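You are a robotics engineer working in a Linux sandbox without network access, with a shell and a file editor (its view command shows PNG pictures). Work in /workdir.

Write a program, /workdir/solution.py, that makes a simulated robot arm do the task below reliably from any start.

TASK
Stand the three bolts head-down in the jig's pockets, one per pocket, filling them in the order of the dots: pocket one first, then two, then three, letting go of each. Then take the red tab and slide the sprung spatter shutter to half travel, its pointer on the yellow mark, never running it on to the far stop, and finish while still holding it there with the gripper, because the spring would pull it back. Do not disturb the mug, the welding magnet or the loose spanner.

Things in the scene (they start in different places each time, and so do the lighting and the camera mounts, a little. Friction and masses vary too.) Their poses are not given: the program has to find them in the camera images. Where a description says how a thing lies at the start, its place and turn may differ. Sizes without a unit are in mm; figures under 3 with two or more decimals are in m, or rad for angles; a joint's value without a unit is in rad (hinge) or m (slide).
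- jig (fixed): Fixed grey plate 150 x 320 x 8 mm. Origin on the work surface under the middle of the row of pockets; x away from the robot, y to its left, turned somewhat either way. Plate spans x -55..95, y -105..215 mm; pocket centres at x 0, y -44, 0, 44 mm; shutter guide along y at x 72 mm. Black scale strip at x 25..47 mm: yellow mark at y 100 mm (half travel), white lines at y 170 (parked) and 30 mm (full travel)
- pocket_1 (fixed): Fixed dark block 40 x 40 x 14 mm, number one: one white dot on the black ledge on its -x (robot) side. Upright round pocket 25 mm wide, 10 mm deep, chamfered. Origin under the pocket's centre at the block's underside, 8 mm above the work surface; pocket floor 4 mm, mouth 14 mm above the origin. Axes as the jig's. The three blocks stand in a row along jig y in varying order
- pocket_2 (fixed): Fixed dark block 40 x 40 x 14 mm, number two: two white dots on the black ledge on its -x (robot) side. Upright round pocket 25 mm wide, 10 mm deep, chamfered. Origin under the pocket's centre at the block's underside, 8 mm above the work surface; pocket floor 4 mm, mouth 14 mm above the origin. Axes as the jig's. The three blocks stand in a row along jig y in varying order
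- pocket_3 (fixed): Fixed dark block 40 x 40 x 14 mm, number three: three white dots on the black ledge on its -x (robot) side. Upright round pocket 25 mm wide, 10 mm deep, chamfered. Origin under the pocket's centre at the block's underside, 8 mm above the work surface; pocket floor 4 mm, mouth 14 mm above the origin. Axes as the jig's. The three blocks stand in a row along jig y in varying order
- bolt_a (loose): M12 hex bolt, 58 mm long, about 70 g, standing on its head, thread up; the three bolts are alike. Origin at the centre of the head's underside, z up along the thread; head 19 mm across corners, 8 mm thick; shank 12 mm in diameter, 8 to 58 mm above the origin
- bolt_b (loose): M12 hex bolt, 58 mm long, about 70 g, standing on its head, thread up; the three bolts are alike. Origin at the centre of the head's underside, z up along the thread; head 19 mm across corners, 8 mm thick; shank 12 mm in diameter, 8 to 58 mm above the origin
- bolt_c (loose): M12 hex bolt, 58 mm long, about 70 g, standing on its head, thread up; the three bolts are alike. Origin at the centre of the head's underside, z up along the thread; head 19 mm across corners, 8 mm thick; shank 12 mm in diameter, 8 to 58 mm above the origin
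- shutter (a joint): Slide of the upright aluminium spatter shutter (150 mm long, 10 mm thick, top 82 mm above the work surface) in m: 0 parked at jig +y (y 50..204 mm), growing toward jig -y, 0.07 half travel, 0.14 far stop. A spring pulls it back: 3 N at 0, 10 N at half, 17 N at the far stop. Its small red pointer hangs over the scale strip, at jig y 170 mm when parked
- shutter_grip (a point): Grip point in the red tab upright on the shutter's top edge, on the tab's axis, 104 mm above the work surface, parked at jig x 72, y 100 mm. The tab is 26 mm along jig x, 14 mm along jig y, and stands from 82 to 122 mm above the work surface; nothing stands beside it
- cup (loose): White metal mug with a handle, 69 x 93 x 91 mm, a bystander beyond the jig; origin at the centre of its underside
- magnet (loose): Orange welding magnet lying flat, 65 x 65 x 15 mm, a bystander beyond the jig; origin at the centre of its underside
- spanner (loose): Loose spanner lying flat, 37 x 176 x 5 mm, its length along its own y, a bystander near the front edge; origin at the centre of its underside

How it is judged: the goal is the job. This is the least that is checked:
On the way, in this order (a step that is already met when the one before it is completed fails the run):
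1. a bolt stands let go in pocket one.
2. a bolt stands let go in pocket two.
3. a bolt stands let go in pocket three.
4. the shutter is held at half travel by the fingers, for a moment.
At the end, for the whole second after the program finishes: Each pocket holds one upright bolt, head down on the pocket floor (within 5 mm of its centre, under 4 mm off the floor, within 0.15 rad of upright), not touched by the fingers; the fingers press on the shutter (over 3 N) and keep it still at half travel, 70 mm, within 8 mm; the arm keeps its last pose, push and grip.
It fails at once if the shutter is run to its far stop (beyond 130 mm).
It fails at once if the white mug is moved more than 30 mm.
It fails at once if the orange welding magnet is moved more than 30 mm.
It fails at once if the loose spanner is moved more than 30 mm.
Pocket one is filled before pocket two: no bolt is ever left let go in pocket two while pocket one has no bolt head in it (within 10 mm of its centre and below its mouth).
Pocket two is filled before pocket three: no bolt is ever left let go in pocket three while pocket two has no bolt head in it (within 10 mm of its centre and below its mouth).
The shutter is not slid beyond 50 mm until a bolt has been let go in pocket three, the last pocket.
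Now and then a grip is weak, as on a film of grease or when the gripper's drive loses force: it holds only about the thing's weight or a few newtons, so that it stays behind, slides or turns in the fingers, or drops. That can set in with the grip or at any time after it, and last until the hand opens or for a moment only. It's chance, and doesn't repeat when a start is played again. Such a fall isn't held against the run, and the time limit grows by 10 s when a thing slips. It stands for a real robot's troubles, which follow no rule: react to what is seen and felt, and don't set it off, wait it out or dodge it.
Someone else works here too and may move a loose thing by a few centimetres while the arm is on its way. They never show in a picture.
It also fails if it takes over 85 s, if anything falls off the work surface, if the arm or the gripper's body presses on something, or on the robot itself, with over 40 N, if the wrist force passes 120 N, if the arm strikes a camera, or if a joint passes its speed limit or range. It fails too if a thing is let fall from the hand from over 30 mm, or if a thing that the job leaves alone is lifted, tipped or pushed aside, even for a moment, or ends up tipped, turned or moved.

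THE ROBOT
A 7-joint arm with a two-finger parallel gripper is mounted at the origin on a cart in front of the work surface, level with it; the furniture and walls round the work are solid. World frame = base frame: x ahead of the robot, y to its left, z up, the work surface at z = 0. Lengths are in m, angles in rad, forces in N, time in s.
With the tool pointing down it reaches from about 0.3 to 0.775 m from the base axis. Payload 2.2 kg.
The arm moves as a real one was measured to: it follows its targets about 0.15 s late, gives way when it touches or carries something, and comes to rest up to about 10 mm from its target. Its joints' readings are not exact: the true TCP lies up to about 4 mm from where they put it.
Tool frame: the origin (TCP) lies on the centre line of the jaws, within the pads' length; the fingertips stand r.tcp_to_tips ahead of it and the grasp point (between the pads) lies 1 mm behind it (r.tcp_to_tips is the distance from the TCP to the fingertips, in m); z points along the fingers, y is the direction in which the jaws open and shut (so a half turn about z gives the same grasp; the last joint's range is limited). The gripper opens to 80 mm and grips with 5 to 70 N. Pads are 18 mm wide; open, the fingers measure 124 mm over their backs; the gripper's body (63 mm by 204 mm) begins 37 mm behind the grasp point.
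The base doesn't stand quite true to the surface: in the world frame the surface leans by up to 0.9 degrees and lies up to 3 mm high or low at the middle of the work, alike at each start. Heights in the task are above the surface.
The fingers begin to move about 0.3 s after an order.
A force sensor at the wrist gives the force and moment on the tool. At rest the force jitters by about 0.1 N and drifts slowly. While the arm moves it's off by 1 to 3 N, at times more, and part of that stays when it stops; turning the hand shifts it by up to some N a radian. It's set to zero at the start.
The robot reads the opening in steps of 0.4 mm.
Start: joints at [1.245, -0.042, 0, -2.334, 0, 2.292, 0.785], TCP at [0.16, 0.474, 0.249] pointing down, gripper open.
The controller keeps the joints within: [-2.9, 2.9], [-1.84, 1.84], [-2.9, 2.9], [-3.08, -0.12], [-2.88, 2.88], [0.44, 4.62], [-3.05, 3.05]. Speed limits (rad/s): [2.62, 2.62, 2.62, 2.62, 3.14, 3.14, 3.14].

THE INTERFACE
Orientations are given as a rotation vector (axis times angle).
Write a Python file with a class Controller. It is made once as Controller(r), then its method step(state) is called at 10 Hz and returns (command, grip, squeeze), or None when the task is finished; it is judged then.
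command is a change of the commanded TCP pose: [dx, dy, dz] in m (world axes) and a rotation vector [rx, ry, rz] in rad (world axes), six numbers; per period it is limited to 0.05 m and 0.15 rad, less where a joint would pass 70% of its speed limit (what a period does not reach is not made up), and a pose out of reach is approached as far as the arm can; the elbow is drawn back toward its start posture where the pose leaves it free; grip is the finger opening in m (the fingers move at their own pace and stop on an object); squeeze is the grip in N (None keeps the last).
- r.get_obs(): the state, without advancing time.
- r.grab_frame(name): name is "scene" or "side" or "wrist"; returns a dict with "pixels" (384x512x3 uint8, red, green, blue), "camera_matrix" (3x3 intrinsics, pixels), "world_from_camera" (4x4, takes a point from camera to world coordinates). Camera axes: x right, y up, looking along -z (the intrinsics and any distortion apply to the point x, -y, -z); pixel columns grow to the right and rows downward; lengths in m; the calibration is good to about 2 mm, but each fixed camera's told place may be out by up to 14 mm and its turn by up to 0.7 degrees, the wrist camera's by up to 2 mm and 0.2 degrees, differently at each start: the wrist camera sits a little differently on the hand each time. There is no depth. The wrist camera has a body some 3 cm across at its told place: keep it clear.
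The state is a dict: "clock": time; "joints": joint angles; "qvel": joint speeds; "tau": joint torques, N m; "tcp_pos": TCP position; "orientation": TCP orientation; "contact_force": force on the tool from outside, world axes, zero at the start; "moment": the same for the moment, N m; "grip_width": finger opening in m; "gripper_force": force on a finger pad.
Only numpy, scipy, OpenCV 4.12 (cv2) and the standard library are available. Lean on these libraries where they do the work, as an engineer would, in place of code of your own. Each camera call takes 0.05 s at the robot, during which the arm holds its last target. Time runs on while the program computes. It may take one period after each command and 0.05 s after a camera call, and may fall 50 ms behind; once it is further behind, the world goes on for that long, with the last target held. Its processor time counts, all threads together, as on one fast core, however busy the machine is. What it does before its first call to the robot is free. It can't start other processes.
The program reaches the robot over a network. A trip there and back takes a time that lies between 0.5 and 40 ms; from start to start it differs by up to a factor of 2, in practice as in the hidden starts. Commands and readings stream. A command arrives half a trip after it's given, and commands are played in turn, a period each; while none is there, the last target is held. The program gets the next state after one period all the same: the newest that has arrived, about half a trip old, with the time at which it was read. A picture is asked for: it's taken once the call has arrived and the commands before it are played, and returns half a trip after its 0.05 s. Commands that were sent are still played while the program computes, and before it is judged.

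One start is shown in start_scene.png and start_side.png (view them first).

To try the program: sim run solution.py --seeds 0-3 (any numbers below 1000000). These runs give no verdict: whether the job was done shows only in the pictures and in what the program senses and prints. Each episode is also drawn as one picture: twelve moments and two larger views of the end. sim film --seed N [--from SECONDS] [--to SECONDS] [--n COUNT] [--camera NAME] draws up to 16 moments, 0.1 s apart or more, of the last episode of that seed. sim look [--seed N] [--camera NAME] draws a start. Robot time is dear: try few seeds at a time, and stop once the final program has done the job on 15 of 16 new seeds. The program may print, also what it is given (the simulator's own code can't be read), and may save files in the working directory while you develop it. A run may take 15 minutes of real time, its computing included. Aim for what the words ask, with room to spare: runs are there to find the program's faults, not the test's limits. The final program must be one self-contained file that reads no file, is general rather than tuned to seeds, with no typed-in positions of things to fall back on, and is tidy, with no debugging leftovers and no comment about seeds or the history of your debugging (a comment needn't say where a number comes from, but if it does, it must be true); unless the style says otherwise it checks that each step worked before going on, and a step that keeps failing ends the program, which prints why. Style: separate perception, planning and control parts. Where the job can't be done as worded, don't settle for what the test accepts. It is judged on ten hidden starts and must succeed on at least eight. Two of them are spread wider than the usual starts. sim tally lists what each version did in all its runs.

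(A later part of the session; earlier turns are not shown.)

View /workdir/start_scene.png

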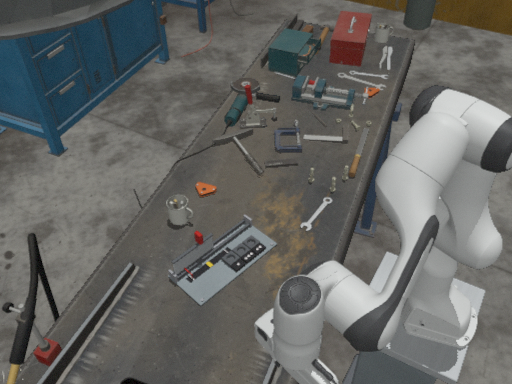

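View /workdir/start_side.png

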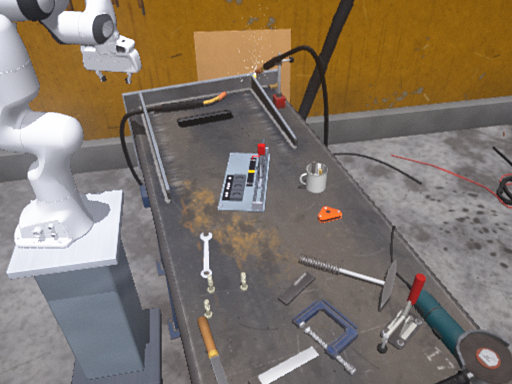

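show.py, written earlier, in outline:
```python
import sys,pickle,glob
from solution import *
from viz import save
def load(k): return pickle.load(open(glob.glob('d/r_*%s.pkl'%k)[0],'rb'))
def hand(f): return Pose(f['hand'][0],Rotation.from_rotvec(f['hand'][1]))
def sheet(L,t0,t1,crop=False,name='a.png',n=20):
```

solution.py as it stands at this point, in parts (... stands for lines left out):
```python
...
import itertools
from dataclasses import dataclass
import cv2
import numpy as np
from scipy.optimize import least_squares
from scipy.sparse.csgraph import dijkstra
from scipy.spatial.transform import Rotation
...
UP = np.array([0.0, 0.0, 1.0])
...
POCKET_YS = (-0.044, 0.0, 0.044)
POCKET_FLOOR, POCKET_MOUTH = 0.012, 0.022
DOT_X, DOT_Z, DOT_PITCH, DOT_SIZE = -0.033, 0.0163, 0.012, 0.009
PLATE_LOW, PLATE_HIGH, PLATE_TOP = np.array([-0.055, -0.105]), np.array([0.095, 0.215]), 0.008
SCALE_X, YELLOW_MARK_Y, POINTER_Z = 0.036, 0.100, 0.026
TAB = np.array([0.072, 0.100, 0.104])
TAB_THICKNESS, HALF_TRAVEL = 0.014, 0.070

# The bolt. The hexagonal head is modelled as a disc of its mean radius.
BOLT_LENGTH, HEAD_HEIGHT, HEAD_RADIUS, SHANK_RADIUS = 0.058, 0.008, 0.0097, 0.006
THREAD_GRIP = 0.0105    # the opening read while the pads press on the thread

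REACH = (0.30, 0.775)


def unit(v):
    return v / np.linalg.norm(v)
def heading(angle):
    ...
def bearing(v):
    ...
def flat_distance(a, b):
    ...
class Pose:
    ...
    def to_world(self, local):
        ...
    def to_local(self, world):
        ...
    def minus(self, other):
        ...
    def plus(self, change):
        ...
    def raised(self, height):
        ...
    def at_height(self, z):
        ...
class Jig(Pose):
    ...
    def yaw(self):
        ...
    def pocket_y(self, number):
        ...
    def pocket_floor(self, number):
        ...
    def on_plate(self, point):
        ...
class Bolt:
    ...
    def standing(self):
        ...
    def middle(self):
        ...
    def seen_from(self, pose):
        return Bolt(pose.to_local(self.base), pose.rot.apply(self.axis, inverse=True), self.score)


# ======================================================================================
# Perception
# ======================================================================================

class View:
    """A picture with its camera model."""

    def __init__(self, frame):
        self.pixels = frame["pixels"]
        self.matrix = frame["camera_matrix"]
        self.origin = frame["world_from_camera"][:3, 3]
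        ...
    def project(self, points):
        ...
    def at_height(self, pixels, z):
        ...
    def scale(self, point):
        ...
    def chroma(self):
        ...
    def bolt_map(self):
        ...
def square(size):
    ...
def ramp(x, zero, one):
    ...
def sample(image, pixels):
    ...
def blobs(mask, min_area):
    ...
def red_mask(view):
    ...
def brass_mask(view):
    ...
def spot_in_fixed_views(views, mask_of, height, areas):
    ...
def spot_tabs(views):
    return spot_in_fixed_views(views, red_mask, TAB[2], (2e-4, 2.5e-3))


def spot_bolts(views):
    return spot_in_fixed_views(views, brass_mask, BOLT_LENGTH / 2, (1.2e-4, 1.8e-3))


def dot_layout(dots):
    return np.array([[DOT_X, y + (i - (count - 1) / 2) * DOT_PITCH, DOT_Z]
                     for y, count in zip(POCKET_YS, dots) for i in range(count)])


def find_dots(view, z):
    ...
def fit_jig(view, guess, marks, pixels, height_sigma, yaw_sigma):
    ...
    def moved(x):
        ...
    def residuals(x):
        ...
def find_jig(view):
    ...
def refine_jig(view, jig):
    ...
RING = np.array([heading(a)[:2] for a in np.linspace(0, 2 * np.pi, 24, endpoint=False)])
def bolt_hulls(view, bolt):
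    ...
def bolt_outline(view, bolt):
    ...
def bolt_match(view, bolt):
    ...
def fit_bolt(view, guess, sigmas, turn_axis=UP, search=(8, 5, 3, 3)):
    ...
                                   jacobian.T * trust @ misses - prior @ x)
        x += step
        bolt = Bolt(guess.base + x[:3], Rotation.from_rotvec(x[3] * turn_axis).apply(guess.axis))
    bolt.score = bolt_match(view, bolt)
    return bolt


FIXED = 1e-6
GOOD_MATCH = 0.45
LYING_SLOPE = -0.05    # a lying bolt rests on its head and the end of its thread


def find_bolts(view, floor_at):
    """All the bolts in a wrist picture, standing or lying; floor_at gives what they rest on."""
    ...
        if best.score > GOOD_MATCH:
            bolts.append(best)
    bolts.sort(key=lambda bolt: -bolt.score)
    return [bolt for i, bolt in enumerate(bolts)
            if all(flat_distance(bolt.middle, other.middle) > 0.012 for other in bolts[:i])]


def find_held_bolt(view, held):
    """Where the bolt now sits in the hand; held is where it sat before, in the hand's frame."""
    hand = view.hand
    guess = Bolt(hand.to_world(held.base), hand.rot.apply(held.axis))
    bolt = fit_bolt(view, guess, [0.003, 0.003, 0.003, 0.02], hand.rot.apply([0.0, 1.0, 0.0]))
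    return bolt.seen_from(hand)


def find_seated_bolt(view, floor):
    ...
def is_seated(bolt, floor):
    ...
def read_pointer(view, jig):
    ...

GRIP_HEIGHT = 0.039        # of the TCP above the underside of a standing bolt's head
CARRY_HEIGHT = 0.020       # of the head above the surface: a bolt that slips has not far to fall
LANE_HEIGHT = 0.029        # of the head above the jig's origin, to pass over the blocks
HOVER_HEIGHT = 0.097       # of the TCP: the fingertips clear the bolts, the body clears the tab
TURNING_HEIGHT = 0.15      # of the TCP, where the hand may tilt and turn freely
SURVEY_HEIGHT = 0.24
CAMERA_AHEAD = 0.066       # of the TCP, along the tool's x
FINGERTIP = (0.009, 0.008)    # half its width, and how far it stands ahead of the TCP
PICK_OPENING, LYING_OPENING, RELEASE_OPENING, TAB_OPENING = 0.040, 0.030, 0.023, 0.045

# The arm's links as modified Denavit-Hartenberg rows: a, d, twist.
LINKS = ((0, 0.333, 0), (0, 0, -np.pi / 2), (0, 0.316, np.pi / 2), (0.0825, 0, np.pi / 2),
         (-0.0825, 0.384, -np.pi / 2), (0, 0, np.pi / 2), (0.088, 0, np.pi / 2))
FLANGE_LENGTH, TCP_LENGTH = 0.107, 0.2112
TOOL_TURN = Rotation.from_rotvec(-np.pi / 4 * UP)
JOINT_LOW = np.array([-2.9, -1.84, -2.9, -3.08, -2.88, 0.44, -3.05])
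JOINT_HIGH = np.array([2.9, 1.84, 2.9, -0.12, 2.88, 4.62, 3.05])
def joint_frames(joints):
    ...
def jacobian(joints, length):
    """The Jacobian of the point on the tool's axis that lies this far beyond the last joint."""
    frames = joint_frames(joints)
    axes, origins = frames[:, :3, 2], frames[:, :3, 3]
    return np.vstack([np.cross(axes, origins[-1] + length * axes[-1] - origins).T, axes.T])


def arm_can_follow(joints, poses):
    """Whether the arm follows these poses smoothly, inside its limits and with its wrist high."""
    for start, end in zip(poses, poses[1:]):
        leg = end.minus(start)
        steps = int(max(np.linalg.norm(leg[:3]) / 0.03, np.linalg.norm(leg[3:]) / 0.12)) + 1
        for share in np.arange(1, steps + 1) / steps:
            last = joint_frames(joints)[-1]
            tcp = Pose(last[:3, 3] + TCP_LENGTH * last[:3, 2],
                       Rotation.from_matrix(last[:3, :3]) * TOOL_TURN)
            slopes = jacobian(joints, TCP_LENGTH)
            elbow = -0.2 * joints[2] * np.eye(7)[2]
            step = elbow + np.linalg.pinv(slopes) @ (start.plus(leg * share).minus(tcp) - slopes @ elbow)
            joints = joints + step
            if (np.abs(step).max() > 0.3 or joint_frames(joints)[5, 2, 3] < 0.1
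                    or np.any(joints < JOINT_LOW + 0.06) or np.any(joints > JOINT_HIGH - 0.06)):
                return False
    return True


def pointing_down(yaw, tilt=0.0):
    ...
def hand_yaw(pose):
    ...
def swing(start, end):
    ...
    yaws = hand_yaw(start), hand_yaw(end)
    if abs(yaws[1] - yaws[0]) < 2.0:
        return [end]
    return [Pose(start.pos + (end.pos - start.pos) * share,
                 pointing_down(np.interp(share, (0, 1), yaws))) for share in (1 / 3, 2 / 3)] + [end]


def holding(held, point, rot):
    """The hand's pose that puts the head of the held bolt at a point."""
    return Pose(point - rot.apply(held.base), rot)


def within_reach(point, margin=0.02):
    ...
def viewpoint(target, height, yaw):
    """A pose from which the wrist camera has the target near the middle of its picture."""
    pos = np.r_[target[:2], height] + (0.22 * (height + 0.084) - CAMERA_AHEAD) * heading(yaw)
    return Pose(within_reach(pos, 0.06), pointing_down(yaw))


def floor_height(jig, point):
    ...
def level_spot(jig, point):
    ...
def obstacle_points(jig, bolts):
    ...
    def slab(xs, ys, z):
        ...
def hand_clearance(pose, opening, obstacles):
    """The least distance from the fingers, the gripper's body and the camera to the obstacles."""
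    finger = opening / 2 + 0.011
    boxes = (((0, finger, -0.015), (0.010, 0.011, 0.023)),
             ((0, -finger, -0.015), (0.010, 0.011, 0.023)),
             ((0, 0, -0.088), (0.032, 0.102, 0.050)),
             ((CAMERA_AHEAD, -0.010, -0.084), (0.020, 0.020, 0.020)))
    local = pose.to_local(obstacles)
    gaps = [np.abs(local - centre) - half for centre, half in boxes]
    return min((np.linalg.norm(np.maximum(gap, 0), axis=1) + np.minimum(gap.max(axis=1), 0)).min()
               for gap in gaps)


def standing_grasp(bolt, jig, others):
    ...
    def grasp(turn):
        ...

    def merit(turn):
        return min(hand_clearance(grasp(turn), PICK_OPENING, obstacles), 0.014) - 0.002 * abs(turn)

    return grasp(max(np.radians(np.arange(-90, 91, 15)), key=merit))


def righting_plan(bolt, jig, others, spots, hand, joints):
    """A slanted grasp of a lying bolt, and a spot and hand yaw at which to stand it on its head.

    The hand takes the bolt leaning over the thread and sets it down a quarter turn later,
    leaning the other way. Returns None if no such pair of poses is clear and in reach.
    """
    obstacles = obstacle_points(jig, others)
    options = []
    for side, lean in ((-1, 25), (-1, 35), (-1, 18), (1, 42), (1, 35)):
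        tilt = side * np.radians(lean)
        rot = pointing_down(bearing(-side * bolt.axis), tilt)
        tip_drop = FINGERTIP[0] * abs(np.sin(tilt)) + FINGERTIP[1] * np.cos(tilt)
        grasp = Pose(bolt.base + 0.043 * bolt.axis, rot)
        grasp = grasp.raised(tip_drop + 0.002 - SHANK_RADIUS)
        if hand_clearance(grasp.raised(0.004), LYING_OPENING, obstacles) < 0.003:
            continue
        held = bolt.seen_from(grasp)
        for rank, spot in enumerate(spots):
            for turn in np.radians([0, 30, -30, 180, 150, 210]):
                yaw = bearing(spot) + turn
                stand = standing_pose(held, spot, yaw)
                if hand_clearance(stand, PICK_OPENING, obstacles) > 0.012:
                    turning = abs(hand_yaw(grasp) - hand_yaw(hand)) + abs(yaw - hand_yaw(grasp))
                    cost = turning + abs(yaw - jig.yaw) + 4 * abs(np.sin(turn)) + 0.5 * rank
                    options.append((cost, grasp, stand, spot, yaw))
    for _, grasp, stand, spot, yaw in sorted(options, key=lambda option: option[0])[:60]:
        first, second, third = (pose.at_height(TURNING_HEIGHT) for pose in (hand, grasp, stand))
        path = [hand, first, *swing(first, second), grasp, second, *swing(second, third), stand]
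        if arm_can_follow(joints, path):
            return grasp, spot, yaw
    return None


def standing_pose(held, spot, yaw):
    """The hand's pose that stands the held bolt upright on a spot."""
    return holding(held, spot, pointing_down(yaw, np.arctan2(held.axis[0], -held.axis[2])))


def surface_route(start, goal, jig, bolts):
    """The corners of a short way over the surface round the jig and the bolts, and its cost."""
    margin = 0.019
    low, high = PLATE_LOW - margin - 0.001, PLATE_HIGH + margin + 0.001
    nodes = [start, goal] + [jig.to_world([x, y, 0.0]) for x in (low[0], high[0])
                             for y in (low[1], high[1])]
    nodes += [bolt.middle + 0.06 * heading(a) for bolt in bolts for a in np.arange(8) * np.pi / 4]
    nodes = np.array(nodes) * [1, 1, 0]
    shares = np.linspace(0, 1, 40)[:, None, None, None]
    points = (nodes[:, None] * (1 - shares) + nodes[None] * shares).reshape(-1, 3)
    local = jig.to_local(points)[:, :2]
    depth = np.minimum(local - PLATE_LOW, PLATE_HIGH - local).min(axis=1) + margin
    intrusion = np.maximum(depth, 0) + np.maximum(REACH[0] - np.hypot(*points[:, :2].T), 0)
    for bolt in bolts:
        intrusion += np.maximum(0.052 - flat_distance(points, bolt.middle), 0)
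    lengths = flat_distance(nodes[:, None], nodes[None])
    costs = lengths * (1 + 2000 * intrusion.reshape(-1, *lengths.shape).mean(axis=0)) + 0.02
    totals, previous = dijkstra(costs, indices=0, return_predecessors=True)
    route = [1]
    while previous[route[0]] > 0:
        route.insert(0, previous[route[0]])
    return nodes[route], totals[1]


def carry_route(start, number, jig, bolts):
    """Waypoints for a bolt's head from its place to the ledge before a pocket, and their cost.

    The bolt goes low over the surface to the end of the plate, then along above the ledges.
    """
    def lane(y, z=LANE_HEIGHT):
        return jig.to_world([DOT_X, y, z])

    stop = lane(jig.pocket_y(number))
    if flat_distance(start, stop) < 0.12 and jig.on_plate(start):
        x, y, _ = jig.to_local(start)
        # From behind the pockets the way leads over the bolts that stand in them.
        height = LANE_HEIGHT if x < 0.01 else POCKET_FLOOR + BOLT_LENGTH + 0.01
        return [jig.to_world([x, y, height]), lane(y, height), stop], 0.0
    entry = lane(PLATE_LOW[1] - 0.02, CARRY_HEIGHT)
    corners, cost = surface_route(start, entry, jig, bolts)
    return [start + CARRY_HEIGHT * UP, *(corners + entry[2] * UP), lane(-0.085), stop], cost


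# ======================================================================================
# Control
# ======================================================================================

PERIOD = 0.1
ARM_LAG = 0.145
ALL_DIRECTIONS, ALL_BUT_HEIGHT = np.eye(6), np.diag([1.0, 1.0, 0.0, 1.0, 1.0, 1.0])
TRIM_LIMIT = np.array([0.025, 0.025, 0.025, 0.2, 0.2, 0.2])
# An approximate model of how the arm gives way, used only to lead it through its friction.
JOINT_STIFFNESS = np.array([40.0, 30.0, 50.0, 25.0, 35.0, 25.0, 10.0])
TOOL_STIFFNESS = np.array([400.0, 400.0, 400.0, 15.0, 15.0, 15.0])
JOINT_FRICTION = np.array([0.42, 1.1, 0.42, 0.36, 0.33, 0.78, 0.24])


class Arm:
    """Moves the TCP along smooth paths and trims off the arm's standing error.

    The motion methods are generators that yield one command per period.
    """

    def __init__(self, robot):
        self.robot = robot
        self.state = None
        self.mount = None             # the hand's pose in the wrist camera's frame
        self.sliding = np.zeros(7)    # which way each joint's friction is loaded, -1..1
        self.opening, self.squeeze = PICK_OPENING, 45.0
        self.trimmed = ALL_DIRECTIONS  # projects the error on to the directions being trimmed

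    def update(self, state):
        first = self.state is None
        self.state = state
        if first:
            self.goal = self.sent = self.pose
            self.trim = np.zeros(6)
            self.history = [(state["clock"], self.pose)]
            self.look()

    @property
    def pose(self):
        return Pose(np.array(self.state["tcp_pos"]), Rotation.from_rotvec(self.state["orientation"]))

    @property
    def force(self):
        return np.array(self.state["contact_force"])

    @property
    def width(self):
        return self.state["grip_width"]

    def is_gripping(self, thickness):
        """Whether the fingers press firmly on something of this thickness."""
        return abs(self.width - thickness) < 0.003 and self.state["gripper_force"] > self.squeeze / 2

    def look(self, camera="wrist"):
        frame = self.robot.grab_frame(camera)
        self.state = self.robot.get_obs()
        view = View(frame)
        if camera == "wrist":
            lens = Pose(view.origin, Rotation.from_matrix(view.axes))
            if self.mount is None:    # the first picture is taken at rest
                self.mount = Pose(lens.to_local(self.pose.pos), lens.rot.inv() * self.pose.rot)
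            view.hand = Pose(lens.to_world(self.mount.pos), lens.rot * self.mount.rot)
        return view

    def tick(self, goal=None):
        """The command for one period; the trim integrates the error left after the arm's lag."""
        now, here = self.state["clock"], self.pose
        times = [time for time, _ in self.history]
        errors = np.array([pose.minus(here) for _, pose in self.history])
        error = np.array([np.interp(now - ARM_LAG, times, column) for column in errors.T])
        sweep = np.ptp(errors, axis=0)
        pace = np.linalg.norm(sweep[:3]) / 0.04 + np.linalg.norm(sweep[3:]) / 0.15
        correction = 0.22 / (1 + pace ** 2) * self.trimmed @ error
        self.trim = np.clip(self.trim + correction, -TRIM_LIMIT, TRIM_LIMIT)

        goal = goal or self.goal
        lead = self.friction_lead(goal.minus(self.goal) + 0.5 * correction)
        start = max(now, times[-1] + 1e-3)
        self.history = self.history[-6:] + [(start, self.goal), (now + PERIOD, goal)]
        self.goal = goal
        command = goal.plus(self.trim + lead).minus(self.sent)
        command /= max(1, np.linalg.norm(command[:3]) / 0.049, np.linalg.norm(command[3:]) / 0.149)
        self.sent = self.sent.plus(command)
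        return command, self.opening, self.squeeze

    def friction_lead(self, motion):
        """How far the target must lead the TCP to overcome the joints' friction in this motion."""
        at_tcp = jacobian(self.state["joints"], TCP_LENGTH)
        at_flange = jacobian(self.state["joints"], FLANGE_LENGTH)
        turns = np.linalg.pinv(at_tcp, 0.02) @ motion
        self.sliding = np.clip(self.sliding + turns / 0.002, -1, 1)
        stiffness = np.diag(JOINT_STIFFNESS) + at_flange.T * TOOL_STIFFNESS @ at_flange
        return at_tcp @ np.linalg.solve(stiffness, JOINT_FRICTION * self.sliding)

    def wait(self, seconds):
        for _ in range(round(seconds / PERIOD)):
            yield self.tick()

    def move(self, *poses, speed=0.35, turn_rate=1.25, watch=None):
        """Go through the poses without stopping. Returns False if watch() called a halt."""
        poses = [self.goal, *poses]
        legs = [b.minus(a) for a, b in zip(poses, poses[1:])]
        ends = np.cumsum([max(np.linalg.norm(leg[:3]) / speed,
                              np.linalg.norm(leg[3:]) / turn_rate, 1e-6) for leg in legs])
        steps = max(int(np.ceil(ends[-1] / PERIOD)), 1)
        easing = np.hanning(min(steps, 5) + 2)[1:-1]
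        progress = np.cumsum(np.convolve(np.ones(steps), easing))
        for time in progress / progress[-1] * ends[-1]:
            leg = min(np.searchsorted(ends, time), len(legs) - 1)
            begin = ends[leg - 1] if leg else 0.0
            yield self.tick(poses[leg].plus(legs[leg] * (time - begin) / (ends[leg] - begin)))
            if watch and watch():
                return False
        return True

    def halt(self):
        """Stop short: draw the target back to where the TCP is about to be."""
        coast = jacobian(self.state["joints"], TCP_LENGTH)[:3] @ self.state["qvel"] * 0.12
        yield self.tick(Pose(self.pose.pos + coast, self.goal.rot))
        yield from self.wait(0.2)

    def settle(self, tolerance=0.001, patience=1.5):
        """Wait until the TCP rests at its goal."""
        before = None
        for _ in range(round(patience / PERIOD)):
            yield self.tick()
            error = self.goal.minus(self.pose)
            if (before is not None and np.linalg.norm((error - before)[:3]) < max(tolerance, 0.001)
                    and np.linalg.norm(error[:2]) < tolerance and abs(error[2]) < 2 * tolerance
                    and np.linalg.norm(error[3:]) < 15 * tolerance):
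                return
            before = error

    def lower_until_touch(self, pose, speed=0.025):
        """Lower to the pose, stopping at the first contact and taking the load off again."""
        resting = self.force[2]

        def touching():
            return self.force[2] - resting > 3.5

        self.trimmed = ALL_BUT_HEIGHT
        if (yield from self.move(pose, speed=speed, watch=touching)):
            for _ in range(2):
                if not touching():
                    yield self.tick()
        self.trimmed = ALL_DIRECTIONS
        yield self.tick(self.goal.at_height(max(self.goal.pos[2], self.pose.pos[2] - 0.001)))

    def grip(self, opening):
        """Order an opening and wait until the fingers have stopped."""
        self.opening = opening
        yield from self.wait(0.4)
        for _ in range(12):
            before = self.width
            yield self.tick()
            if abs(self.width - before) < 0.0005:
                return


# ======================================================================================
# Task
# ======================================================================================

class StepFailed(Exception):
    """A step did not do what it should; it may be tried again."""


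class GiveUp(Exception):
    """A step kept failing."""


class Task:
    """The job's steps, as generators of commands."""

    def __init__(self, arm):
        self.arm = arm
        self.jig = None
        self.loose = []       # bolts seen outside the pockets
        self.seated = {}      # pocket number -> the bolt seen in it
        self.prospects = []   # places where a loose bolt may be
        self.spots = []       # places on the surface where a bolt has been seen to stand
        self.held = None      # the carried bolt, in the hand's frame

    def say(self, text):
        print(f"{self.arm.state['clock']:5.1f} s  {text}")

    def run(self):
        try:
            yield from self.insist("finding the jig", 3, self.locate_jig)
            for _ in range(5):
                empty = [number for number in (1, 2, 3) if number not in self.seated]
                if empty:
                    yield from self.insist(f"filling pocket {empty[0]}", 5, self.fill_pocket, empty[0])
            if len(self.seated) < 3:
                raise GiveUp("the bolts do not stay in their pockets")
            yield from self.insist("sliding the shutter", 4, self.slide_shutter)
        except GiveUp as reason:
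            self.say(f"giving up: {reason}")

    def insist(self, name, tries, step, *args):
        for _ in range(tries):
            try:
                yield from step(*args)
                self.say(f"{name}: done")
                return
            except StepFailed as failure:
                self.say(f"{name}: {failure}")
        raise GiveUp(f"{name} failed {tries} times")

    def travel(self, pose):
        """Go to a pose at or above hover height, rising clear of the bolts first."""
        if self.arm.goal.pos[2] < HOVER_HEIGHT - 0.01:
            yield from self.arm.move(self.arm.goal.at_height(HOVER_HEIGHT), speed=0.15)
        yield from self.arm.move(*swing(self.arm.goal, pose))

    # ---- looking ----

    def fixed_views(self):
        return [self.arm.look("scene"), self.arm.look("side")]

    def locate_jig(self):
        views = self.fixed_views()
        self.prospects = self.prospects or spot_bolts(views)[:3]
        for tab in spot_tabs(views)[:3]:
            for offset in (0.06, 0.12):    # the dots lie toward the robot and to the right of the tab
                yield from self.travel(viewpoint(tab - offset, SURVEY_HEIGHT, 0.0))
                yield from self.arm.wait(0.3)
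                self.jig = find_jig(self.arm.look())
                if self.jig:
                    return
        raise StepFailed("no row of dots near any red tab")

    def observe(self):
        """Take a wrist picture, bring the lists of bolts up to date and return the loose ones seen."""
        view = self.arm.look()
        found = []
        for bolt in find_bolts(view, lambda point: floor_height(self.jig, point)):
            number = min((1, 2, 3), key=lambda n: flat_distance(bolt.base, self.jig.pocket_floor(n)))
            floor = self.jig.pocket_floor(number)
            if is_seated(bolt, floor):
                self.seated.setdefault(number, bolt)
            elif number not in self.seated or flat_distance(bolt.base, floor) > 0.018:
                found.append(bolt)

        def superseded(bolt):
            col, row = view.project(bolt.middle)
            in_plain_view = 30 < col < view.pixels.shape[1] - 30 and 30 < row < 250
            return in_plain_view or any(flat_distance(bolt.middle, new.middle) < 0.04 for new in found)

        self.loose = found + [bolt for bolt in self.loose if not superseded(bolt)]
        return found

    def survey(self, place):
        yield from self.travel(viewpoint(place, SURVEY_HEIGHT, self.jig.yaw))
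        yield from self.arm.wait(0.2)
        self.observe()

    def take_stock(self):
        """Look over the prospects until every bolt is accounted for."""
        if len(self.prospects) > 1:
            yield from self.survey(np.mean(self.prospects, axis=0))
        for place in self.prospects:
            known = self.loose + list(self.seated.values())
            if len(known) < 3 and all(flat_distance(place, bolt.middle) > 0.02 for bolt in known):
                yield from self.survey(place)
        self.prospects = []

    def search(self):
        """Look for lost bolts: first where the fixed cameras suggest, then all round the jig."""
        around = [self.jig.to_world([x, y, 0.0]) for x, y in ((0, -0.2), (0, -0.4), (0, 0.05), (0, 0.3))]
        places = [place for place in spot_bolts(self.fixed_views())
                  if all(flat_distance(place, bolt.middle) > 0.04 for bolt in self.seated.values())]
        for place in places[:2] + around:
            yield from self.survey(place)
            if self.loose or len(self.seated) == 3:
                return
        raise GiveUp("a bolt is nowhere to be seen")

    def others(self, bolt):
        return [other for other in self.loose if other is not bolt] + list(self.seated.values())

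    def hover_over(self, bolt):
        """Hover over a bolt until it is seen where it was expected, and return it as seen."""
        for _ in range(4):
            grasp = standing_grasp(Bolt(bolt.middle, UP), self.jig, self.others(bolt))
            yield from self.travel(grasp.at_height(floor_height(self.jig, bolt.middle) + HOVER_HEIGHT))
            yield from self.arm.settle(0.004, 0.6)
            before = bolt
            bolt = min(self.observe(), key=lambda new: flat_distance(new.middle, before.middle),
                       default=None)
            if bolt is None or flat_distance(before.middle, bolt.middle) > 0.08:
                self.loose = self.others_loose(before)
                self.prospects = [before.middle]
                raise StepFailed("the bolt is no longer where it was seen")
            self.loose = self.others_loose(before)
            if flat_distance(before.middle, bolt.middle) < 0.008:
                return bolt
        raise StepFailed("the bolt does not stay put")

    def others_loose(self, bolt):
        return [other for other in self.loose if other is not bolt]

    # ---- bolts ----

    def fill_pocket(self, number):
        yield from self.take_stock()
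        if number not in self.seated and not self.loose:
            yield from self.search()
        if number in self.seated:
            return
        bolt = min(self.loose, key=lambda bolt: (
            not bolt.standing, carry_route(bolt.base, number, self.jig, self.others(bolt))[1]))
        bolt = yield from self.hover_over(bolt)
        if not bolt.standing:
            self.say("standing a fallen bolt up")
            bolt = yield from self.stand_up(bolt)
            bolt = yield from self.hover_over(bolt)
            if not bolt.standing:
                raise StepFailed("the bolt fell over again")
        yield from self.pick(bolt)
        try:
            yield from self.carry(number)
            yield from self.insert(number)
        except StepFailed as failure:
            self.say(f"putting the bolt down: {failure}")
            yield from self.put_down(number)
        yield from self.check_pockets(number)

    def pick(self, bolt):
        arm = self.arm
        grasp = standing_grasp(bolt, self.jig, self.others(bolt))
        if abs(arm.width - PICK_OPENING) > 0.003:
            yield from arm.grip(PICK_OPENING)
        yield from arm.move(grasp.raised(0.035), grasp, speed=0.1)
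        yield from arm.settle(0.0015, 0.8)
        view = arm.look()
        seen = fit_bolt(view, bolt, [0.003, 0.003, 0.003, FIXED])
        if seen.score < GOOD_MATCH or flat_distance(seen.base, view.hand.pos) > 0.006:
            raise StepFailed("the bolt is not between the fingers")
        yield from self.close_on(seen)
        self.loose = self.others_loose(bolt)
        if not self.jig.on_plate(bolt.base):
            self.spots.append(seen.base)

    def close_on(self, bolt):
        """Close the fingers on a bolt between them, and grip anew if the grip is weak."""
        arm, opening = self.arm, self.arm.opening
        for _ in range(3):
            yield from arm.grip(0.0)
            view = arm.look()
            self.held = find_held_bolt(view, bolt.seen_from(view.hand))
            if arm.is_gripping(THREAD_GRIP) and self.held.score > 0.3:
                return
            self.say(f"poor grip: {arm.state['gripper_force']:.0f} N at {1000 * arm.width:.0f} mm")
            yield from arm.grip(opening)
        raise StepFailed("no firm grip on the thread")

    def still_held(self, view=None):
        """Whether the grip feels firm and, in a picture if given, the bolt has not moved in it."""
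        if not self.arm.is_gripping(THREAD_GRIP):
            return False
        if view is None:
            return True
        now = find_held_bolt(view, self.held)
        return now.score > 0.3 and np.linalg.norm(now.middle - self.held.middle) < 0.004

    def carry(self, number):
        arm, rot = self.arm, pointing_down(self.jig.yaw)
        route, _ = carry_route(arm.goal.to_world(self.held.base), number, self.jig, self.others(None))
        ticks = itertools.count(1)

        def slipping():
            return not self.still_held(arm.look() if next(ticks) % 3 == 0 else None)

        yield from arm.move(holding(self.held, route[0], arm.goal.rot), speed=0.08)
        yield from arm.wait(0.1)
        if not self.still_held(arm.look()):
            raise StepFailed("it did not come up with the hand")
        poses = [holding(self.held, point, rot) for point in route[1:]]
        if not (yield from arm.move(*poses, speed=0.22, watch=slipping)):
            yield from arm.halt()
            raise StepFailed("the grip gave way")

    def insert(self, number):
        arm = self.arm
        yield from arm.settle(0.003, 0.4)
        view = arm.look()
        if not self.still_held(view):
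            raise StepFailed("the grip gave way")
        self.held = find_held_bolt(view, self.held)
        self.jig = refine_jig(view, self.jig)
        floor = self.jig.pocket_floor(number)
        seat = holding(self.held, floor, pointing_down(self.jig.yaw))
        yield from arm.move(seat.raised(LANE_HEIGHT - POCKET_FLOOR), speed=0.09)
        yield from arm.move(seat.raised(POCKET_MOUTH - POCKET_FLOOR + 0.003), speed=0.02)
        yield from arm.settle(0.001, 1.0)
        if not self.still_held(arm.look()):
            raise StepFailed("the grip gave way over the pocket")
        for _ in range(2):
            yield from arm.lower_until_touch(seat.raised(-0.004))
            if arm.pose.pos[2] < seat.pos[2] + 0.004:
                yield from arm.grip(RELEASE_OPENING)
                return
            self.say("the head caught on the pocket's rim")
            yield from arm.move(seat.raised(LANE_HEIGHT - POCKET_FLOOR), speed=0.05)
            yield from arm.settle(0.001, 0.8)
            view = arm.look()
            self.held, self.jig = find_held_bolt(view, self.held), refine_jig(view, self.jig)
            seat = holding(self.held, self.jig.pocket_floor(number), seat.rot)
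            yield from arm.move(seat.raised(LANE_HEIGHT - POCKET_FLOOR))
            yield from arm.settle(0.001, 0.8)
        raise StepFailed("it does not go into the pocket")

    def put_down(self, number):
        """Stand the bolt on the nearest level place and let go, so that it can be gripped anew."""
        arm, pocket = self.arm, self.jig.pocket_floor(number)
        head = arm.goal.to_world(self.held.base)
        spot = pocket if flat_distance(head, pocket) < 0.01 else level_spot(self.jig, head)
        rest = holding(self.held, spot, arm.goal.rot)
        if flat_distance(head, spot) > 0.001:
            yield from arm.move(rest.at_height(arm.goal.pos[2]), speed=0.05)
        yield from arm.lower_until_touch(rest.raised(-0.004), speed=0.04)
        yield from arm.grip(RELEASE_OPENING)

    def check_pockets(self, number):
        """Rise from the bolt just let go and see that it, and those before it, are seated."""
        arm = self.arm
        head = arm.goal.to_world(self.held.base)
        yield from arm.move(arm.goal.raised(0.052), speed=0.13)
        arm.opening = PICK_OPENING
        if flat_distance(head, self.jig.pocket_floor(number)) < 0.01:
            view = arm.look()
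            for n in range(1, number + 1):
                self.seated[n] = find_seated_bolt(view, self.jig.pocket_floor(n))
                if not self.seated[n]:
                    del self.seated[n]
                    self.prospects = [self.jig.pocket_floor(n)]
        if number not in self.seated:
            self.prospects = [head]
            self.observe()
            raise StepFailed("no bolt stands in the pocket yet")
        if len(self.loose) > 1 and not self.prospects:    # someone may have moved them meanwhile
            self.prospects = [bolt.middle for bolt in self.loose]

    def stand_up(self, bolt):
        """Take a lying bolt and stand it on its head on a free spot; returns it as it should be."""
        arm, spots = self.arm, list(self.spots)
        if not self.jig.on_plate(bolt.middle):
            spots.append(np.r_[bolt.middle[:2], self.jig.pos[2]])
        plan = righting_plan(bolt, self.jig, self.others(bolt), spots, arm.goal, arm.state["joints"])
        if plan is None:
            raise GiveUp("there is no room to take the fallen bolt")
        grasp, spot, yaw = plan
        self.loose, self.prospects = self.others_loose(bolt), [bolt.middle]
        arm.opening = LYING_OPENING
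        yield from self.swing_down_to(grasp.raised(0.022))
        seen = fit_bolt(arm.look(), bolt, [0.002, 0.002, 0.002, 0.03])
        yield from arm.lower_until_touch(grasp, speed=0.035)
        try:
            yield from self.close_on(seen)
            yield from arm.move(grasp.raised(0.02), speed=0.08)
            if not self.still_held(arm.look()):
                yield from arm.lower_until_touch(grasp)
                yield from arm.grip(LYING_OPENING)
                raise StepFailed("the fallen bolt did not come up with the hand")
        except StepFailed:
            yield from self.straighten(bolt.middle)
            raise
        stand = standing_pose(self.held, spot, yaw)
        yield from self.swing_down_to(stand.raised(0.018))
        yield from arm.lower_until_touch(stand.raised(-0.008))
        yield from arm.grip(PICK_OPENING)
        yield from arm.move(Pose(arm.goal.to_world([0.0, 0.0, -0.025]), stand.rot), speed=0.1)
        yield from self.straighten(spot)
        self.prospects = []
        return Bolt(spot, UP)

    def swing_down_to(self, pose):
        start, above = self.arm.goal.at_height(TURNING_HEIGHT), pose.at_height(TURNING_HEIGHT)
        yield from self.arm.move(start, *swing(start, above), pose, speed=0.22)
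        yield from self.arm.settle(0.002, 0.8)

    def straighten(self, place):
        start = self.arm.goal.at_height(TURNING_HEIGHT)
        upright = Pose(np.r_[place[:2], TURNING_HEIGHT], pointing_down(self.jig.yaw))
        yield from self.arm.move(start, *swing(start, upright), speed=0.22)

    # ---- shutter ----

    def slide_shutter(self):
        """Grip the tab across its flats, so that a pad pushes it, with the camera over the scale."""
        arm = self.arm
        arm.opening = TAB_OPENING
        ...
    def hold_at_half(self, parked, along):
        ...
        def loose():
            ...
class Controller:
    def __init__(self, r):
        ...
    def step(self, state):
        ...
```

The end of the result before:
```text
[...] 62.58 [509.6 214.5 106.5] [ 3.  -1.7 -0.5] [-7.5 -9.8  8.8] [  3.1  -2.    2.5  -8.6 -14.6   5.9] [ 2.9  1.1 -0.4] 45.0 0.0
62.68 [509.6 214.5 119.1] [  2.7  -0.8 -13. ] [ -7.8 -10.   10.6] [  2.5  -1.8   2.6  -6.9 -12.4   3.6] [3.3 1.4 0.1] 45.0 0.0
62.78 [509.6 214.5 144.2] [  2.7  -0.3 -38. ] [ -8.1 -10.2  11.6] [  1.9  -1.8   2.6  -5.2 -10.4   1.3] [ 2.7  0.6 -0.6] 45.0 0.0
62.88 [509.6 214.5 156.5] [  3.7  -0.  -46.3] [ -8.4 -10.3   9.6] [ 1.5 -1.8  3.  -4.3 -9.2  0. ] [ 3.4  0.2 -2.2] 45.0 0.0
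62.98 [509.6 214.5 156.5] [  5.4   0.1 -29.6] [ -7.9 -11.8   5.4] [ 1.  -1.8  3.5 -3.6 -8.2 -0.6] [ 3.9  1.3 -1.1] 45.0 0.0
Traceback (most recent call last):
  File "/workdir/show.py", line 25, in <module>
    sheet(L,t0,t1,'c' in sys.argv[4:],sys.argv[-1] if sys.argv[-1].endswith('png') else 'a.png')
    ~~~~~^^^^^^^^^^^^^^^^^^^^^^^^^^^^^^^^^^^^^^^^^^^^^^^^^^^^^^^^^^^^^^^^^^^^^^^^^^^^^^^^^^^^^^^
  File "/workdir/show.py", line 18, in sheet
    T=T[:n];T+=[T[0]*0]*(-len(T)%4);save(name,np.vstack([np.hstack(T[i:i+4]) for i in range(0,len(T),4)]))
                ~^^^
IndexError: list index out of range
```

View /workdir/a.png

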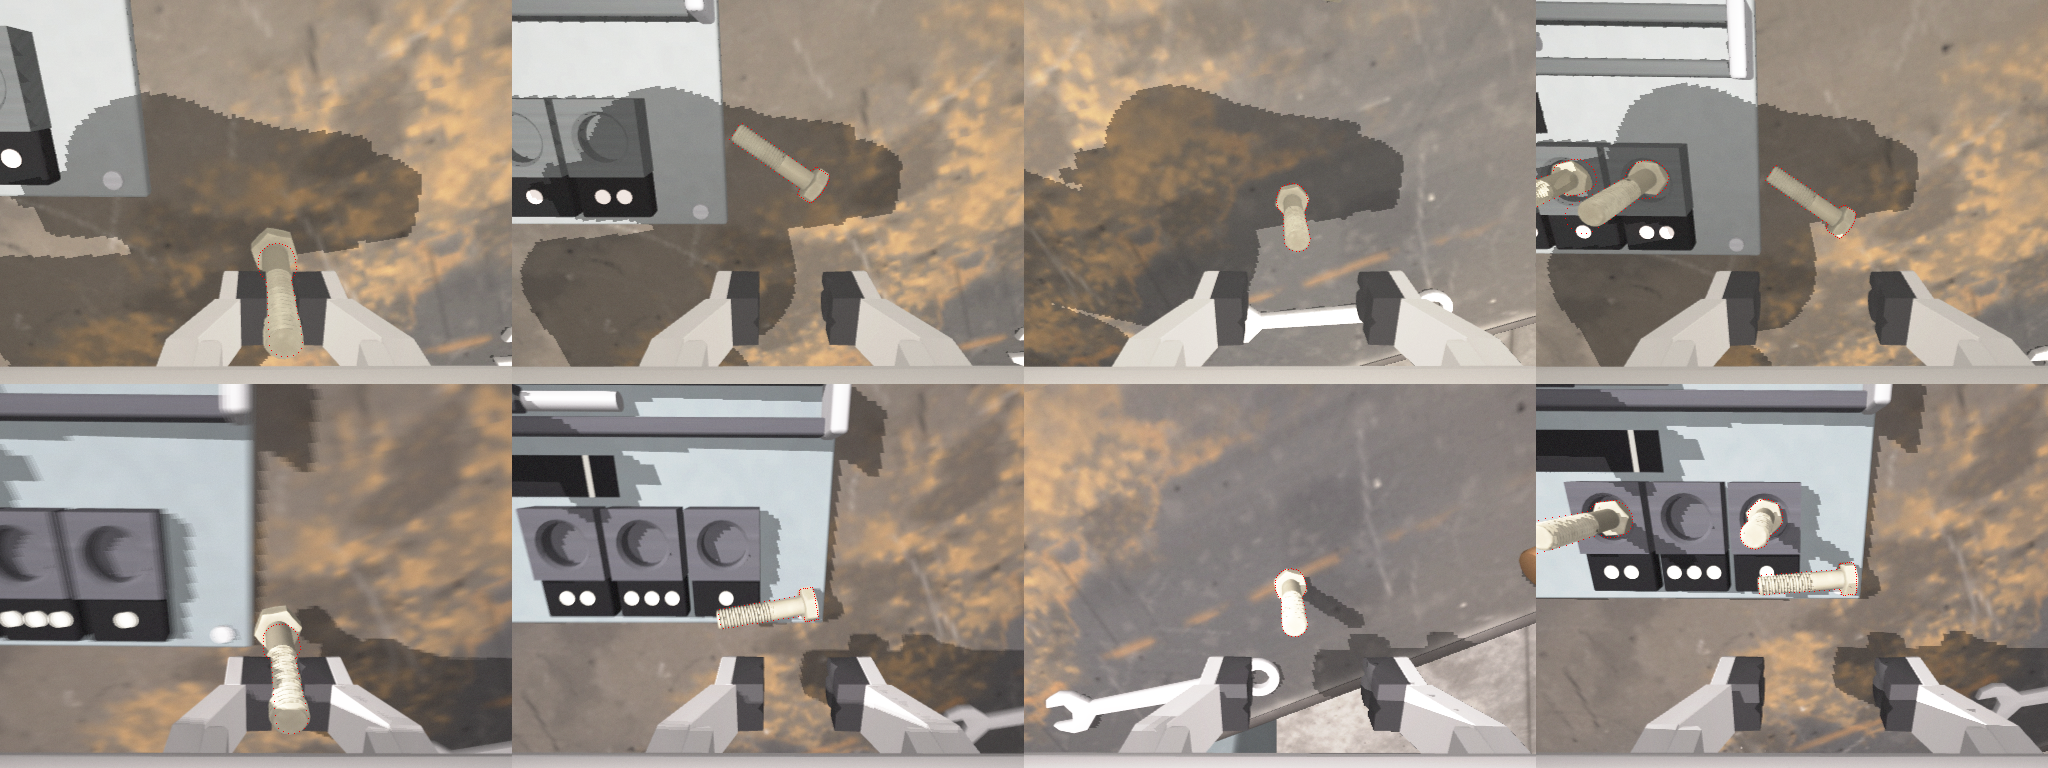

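```bash
cd /workdir; python3 - <<'E'
s=open('solution.py').read()
def rep(a,b):
    global s
    assert s.count(a)==1,(s.count(a),a)
    s=s.replace(a,b)
def between(a,b,new):
    global s
    i=s.index(a); j=s.index(b,i) if b else len(s); s=s[:i]+new+s[j:]
between("FIXED = 1e-6","def find_held_bolt",'''def fit_standing(view, blob, floor_at):
    """The standing bolt that fits a patch best. Its height is that of what it turns out to be on."""
    def guess(floor):
        return Bolt(view.at_height(blob.mean(axis=0), floor + 0.028) - 0.028 * UP, UP)

    sigmas = [0.02, 0.02, 0.002, FIXED]
    floor = floor_at(guess(0.012).base)
    bolt = fit_bolt(view, guess(floor), sigmas)
    if abs(floor_at(bolt.base) - floor) > 0.002:
        return max(bolt, fit_bolt(view, guess(floor_at(bolt.base)), sigmas), key=lambda b: b.score)
    return bolt


def fit_lying(view, blob, floor_at):
    """For a long patch, the lying bolts that fit it with the head at either end."""
    points = view.at_height(blob, floor_at(view.at_height(blob.mean(axis=0), 0.012)) + 0.007)
    spread, directions = np.linalg.eigh(np.cov(points[:, :2].T))
    for sign in (1, -1) if spread[1] > 0.012 ** 2 else ():
        along = np.r_[sign * directions[:, 1], 0.0]
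        base = points.mean(axis=0) - 0.026 * along
        height = floor_at(base + 0.004 * along) + LYING_HEIGHT
        slope = max((floor_at(base + s * along) + SHANK_RADIUS - height) / s for s in (0.03, 0.042, 0.056))
        axis = unit(along + slope * UP)
        base = view.at_height(blob.mean(axis=0), height + 0.026 * axis[2]) - 0.026 * axis
        yield fit_bolt(view, Bolt(base, axis), [0.02, 0.02, 0.002, 0.3])


def find_bolts(view, floor_at):
    """All the bolts in a wrist picture, standing or lying; floor_at gives what they rest on."""
    mask = cv2.morphologyEx((view.bolt_map > 0.5).astype(np.uint8), cv2.MORPH_OPEN, square(3))
    bolts = []
    for blob in blobs(mask, 1e-4 * (view.matrix[0, 0] / view.origin[2]) ** 2):
        if len(blob) / view.scale(view.at_height(blob.mean(axis=0), 0.04)) ** 2 > 2.5e-3:
            continue
        # Seen at a slant, a standing bolt looks much like a lying one: standing wins a near tie.
        best = max([fit_standing(view, blob, floor_at), *fit_lying(view, blob, floor_at)],
                   key=lambda fit: fit.score + 0.08 * fit.standing)
        if best.score > GOOD_MATCH:
            bolts.append(best)
    bolts.sort(key=lambda bolt: -bolt.score)
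    return [bolt for i, bolt in enumerate(bolts)
            if all(flat_distance(bolt.middle, other.middle) > 0.012 for other in bolts[:i])]


''')
rep('''class View:''','''GOOD_MATCH = 0.45    # the least score of a silhouette that counts as a bolt
FIXED = 1e-6         # the sigma of something that a fit must not change


class View:''')
rep("THREAD_GRIP = 0.0105 ","LYING_HEIGHT = 0.009    # of the head's centre when the bolt lies on its side\nTHREAD_GRIP = 0.0105 ")
rep('''def dot_layout''','''def spot_bright_metal(view):
    """Points on the surface that a fixed camera shows as bright, such as the spanner."""
    level = view.pixels.min(axis=2)
    pixels = np.argwhere(level > 1.8 * np.median(level))[::3, ::-1]
    return view.at_height(pixels, 0.0)


def dot_layout''')
rep('''def arm_can_follow(joints, poses):
    """Whether the arm follows these poses smoothly, inside its limits and with its wrist high."""''','''def arm_can_follow(joints, poses):
    """Whether the arm follows these poses smoothly, inside its limits and with its wrist high."""''')
between("def righting_plan","def surface_route",'''def lying_grasps(bolt, obstacles, leans):
    """The clear grasps of a lying bolt. Leans are in degrees; positive is over the thread's end."""
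    for lean, side in itertools.product(leans, (1, -1)):
        tilt = side * np.radians(lean)
        tip_drop = FINGERTIP[0] * abs(np.sin(tilt)) + FINGERTIP[1] * np.cos(tilt)
        pos = bolt.base + (0.043 if lean > 15 else 0.028) * bolt.axis
        grasp = Pose(pos, pointing_down(bearing(-side * bolt.axis), tilt))
        grasp = grasp.raised(tip_drop + 0.002 - SHANK_RADIUS)
        if hand_clearance(grasp.raised(0.004), LYING_OPENING, obstacles) > 0.003 and camera_clear(grasp):
            yield grasp


def camera_clear(pose):
    return pose.to_world(CAMERA)[2] > 0.045


def placing_pose(held, target, yaw):
    """The pose with this yaw that puts the held bolt where the target bolt is."""
    tilt = (np.arctan2(target.axis[2], target.axis @ heading(yaw))
            - np.arctan2(-held.axis[2], held.axis[0]))
    return holding(held, target.base, pointing_down(yaw, tilt))


def regrasp_plan(bolt, obstacles, spots, hand, joints, home_yaw):
    """How to move a lying bolt: a grasp, the bolt as it is to be put down, and the hand's yaw then.

    Taken with the hand leaning over its thread, the bolt can be stood on its head a quarter turn
    later. If there is no room for that grasp, it is first laid on a free spot, head outward.
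    spots are pairs of a place and a penalty. Returns None if nothing is clear and in reach.
    """
    def standing_options():
        for grasp, (spot, _) in itertools.product(lying_grasps(bolt, obstacles, (25, 35, 42)), spots):
            for turn in np.radians([0, 30, -30, 180, 150, 210]):
                yield 4 * abs(np.sin(turn)), grasp, Bolt(spot, UP), bearing(spot) + turn

    def shifting_options():
        grasps = lying_grasps(bolt, obstacles, (0, -15, -28, -40))
        for grasp, (spot, penalty) in itertools.product(grasps, spots):
            for turn in np.radians([0, 30, -30, 60, -60]):
                axis = unit(-heading(bearing(spot) + turn) - 0.05 * UP)
                laid = Bolt(spot + LYING_HEIGHT * UP - 0.028 * axis, axis)
                if any(lying_grasps(laid, obstacles, (25, 35))):
                    camera_at_head = bolt.seen_from(grasp).axis[0] < 0
                    yaw = bearing(spot) + turn + (0 if camera_at_head else np.pi)
                    yield penalty + 2 * abs(turn), grasp, laid, yaw

    for options in (standing_options, shifting_options):
        ranked = sorted(options(), key=lambda o: o[0] + abs(hand_yaw(o[1]) - hand_yaw(hand))
                        + abs(o[3] - hand_yaw(o[1])) + abs(o[3] - home_yaw))
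        for _, grasp, target, yaw in ranked[:80]:
            place = placing_pose(bolt.seen_from(grasp), target, yaw)
            if (hand_clearance(place, PICK_OPENING, obstacles) > 0.01 and camera_clear(place)
                    and arm_can_follow(joints, [hand, *overhead(hand, grasp), *overhead(grasp, place)])):
                return grasp, target, yaw
    return None


''')
rep('''def holding(held''','''def overhead(start, end):
    """Waypoints that rise, turn the hand where it has room, and come down on to a pose."""
    above_start, above_end = start.at_height(TURNING_HEIGHT), end.at_height(TURNING_HEIGHT)
    return [above_start, *swing(above_start, above_end), end]


def holding(held''')
rep("CAMERA_AHEAD = 0.066       # of the TCP, along the tool's x","CAMERA = np.array([0.066, -0.010, -0.084])    # in the hand's frame")
rep("(0.22 * (height + 0.084) - CAMERA_AHEAD)","(0.22 * (height - CAMERA[2]) - CAMERA[0])")
rep("((CAMERA_AHEAD, -0.010, -0.084), (0.020","(CAMERA, (0.020")
rep('''        bolt = min(self.loose, key=lambda bolt: (
            not bolt.standing, carry_route(bolt.base, number, self.jig, self.others(bolt))[1]))
        bolt = yield from self.hover_over(bolt)
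        if not bolt.standing:
            self.say("standing a fallen bolt up")
            bolt = yield from self.stand_up(bolt)
            bolt = yield from self.hover_over(bolt)
            if not bolt.standing:
                raise StepFailed("the bolt fell over again")
''','''        # A fallen bolt comes first, while few bolts in the pockets are in the hand's way.
        bolt = min(self.loose, key=lambda bolt: (
            bolt.standing, carry_route(bolt.base, number, self.jig, self.others(bolt))[1]))
        bolt = yield from self.hover_over(bolt)
        for _ in range(2):
            if not bolt.standing:
                bolt = yield from self.regrasp(bolt)
                bolt = yield from self.hover_over(bolt)
        if not bolt.standing:
            raise StepFailed("the bolt still lies on its side")
''')
between("    def stand_up","    # ---- shutter",'''    def free_spots(self, bolt):
        """Places for a fallen bolt, each with a penalty for being near the spanner."""
        spots = list(self.spots)
        if not self.jig.on_plate(bolt.middle):
            spots.append(np.r_[bolt.middle[:2], self.jig.pos[2]])
        spots.append(self.jig.to_world([0.02, PLATE_LOW[1] - 0.11, 0.0]))
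        return [(spot, 200 * (0.09 - flat_distance(self.bright, spot).min(initial=0.09))) for spot in spots]

    def regrasp(self, bolt):
        """Stand a lying bolt up, or shift it to where it can be; returns it as it should then be."""
        arm = self.arm
        plan = regrasp_plan(bolt, obstacle_points(self.jig, self.others(bolt)), self.free_spots(bolt),
                            arm.goal, arm.state["joints"], self.jig.yaw)
        if plan is None:
            raise GiveUp("there is no room to take the fallen bolt")
        grasp, target, yaw = plan
        self.say("standing a fallen bolt up" if target.standing else "shifting a fallen bolt")
        self.loose, self.prospects = self.others_loose(bolt), [bolt.middle]
        try:
            yield from self.take_lying(bolt, grasp)
        except StepFailed:
            yield from self.straighten(bolt.middle)
            raise
        place = placing_pose(self.held, target, yaw)
        yield from arm.move(*overhead(arm.goal, place.raised(0.016)), speed=0.22)
        yield from arm.settle(0.003, 0.6)
        yield from arm.lower_until_touch(place.raised(-0.007), speed=0.03)
        yield from arm.grip(LYING_OPENING)
        yield from arm.move(Pose(arm.goal.to_world([0.0, 0.0, -0.025]), place.rot), speed=0.1)
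        yield from self.straighten(target.middle)
        self.prospects = []
        return target

    def take_lying(self, bolt, grasp):
        arm = self.arm
        arm.opening = LYING_OPENING
        yield from arm.move(*overhead(arm.goal, grasp.raised(0.02)), speed=0.22)
        yield from arm.settle(0.002, 0.8)
        seen = fit_bolt(arm.look(), bolt, [0.002, 0.002, 0.002, 0.03])
        yield from arm.lower_until_touch(grasp.raised(-0.001), speed=0.035)
        yield from self.close_on(seen)
        yield from arm.move(grasp.raised(0.02), speed=0.08)
        if not self.still_held(arm.look()):
            yield from arm.lower_until_touch(grasp)
            yield from arm.grip(LYING_OPENING)
            raise StepFailed("the fallen bolt did not come up with the hand")

    def straighten(self, place):
        upright = Pose(np.r_[place[:2], TURNING_HEIGHT], pointing_down(self.jig.yaw))
        yield from self.arm.move(*overhead(self.arm.goal, upright), speed=0.25, turn_rate=1.4)

''')
rep('''        self.held = None ''','''        self.bright = None    # points on the spanner and other bright things lying about
        self.held = None ''')
rep('''        self.prospects = self.prospects or spot_bolts(views)[:3]
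''','''        if self.bright is None:
            self.prospects, self.bright = spot_bolts(views)[:3], spot_bright_metal(views[1])
''')
open('solution.py','w').write(s)
E
cat > t3.py <<'E'
from show import *
import time
L=load('6162');j=find_jig(View(L['fr'][3]));br=spot_bright_metal(View(L['fr'][2]))
im=np.zeros((500,700,3),'u1')
for p in br: cv2.circle(im,(int((.6-p[1])*500),int((1.1-p[0])*500)),1,(255,255,255))
save('a.png',im)
from scipy.optimize import least_squares
def ik(p):
    def tcp(q):
        l=joint_frames(q)[-1];return Pose(l[:3,3]+TCP_LENGTH*l[:3,2],Rotation.from_matrix(l[:3,:3])*TOOL_TURN)
    b=bearing(p.pos);return least_squares(lambda q:np.r_[p.minus(tcp(q)),q[2]],[b,.3,0,-2.3,0,2.6,.785+b-hand_yaw(p)]).x
spots=[(np.array([.52,-.27,0]),0),(j.to_world([.02,-.215,0]),0)]
for seated in ([],[1,2]):
 ob=obstacle_points(j,[Bolt(j.pocket_floor(n),UP) for n in seated])
 for loc in ((-.03,-.25),(.1,-.3),(-.03,-.15),(-.033,-.09),(-.09,-.02),(.12,-.14)):
  r='';tm=0
  for a in np.arange(12)*np.pi/6:
    m=j.to_world([*loc,0]);m[2]=floor_height(j,m)+.0075;ax=unit(heading(a+j.yaw)-.05*UP);b=Bolt(m-.029*ax,ax);h=Pose(np.r_[m[:2],.1],pointing_down(j.yaw));q=ik(h)
    t=time.time();p=regrasp_plan(b,ob,spots,h,q,j.yaw);tm=max(tm,time.time()-t);r+='-' if p is None else 'U' if p[1].standing else 's'
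  print(seated,loc,r,round(tm,2))
print(j.pos)
E
python3 t3.py
```

View /workdir/a.png

```text
[] (-0.03, -0.25) UUUUUUUsUUUU 0.23
[] (0.1, -0.3) sUUUUUUUUUUs 0.22
[] (-0.03, -0.15) UUssUUUsUUUs 0.26
[] (-0.033, -0.09) ssss---UUU-- 0.2
[] (-0.09, -0.02) Uss-UUUU--ss 0.22
[] (0.12, -0.14) ssUssssUUUUs 0.21
[1, 2] (-0.03, -0.25) UUUUUUUsUUUU 0.25
[1, 2] (0.1, -0.3) sUUUUUUUUUUs 0.22
[1, 2] (-0.03, -0.15) ssssssUsUUU- 0.28
[1, 2] (-0.033, -0.09) -sss---UUU-- 0.22
[1, 2] (-0.09, -0.02) sss-UUUU--ss 0.23
[1, 2] (0.12, -0.14) ssUssssUUUUs 0.21
[0.6 0.1 0. ]
```

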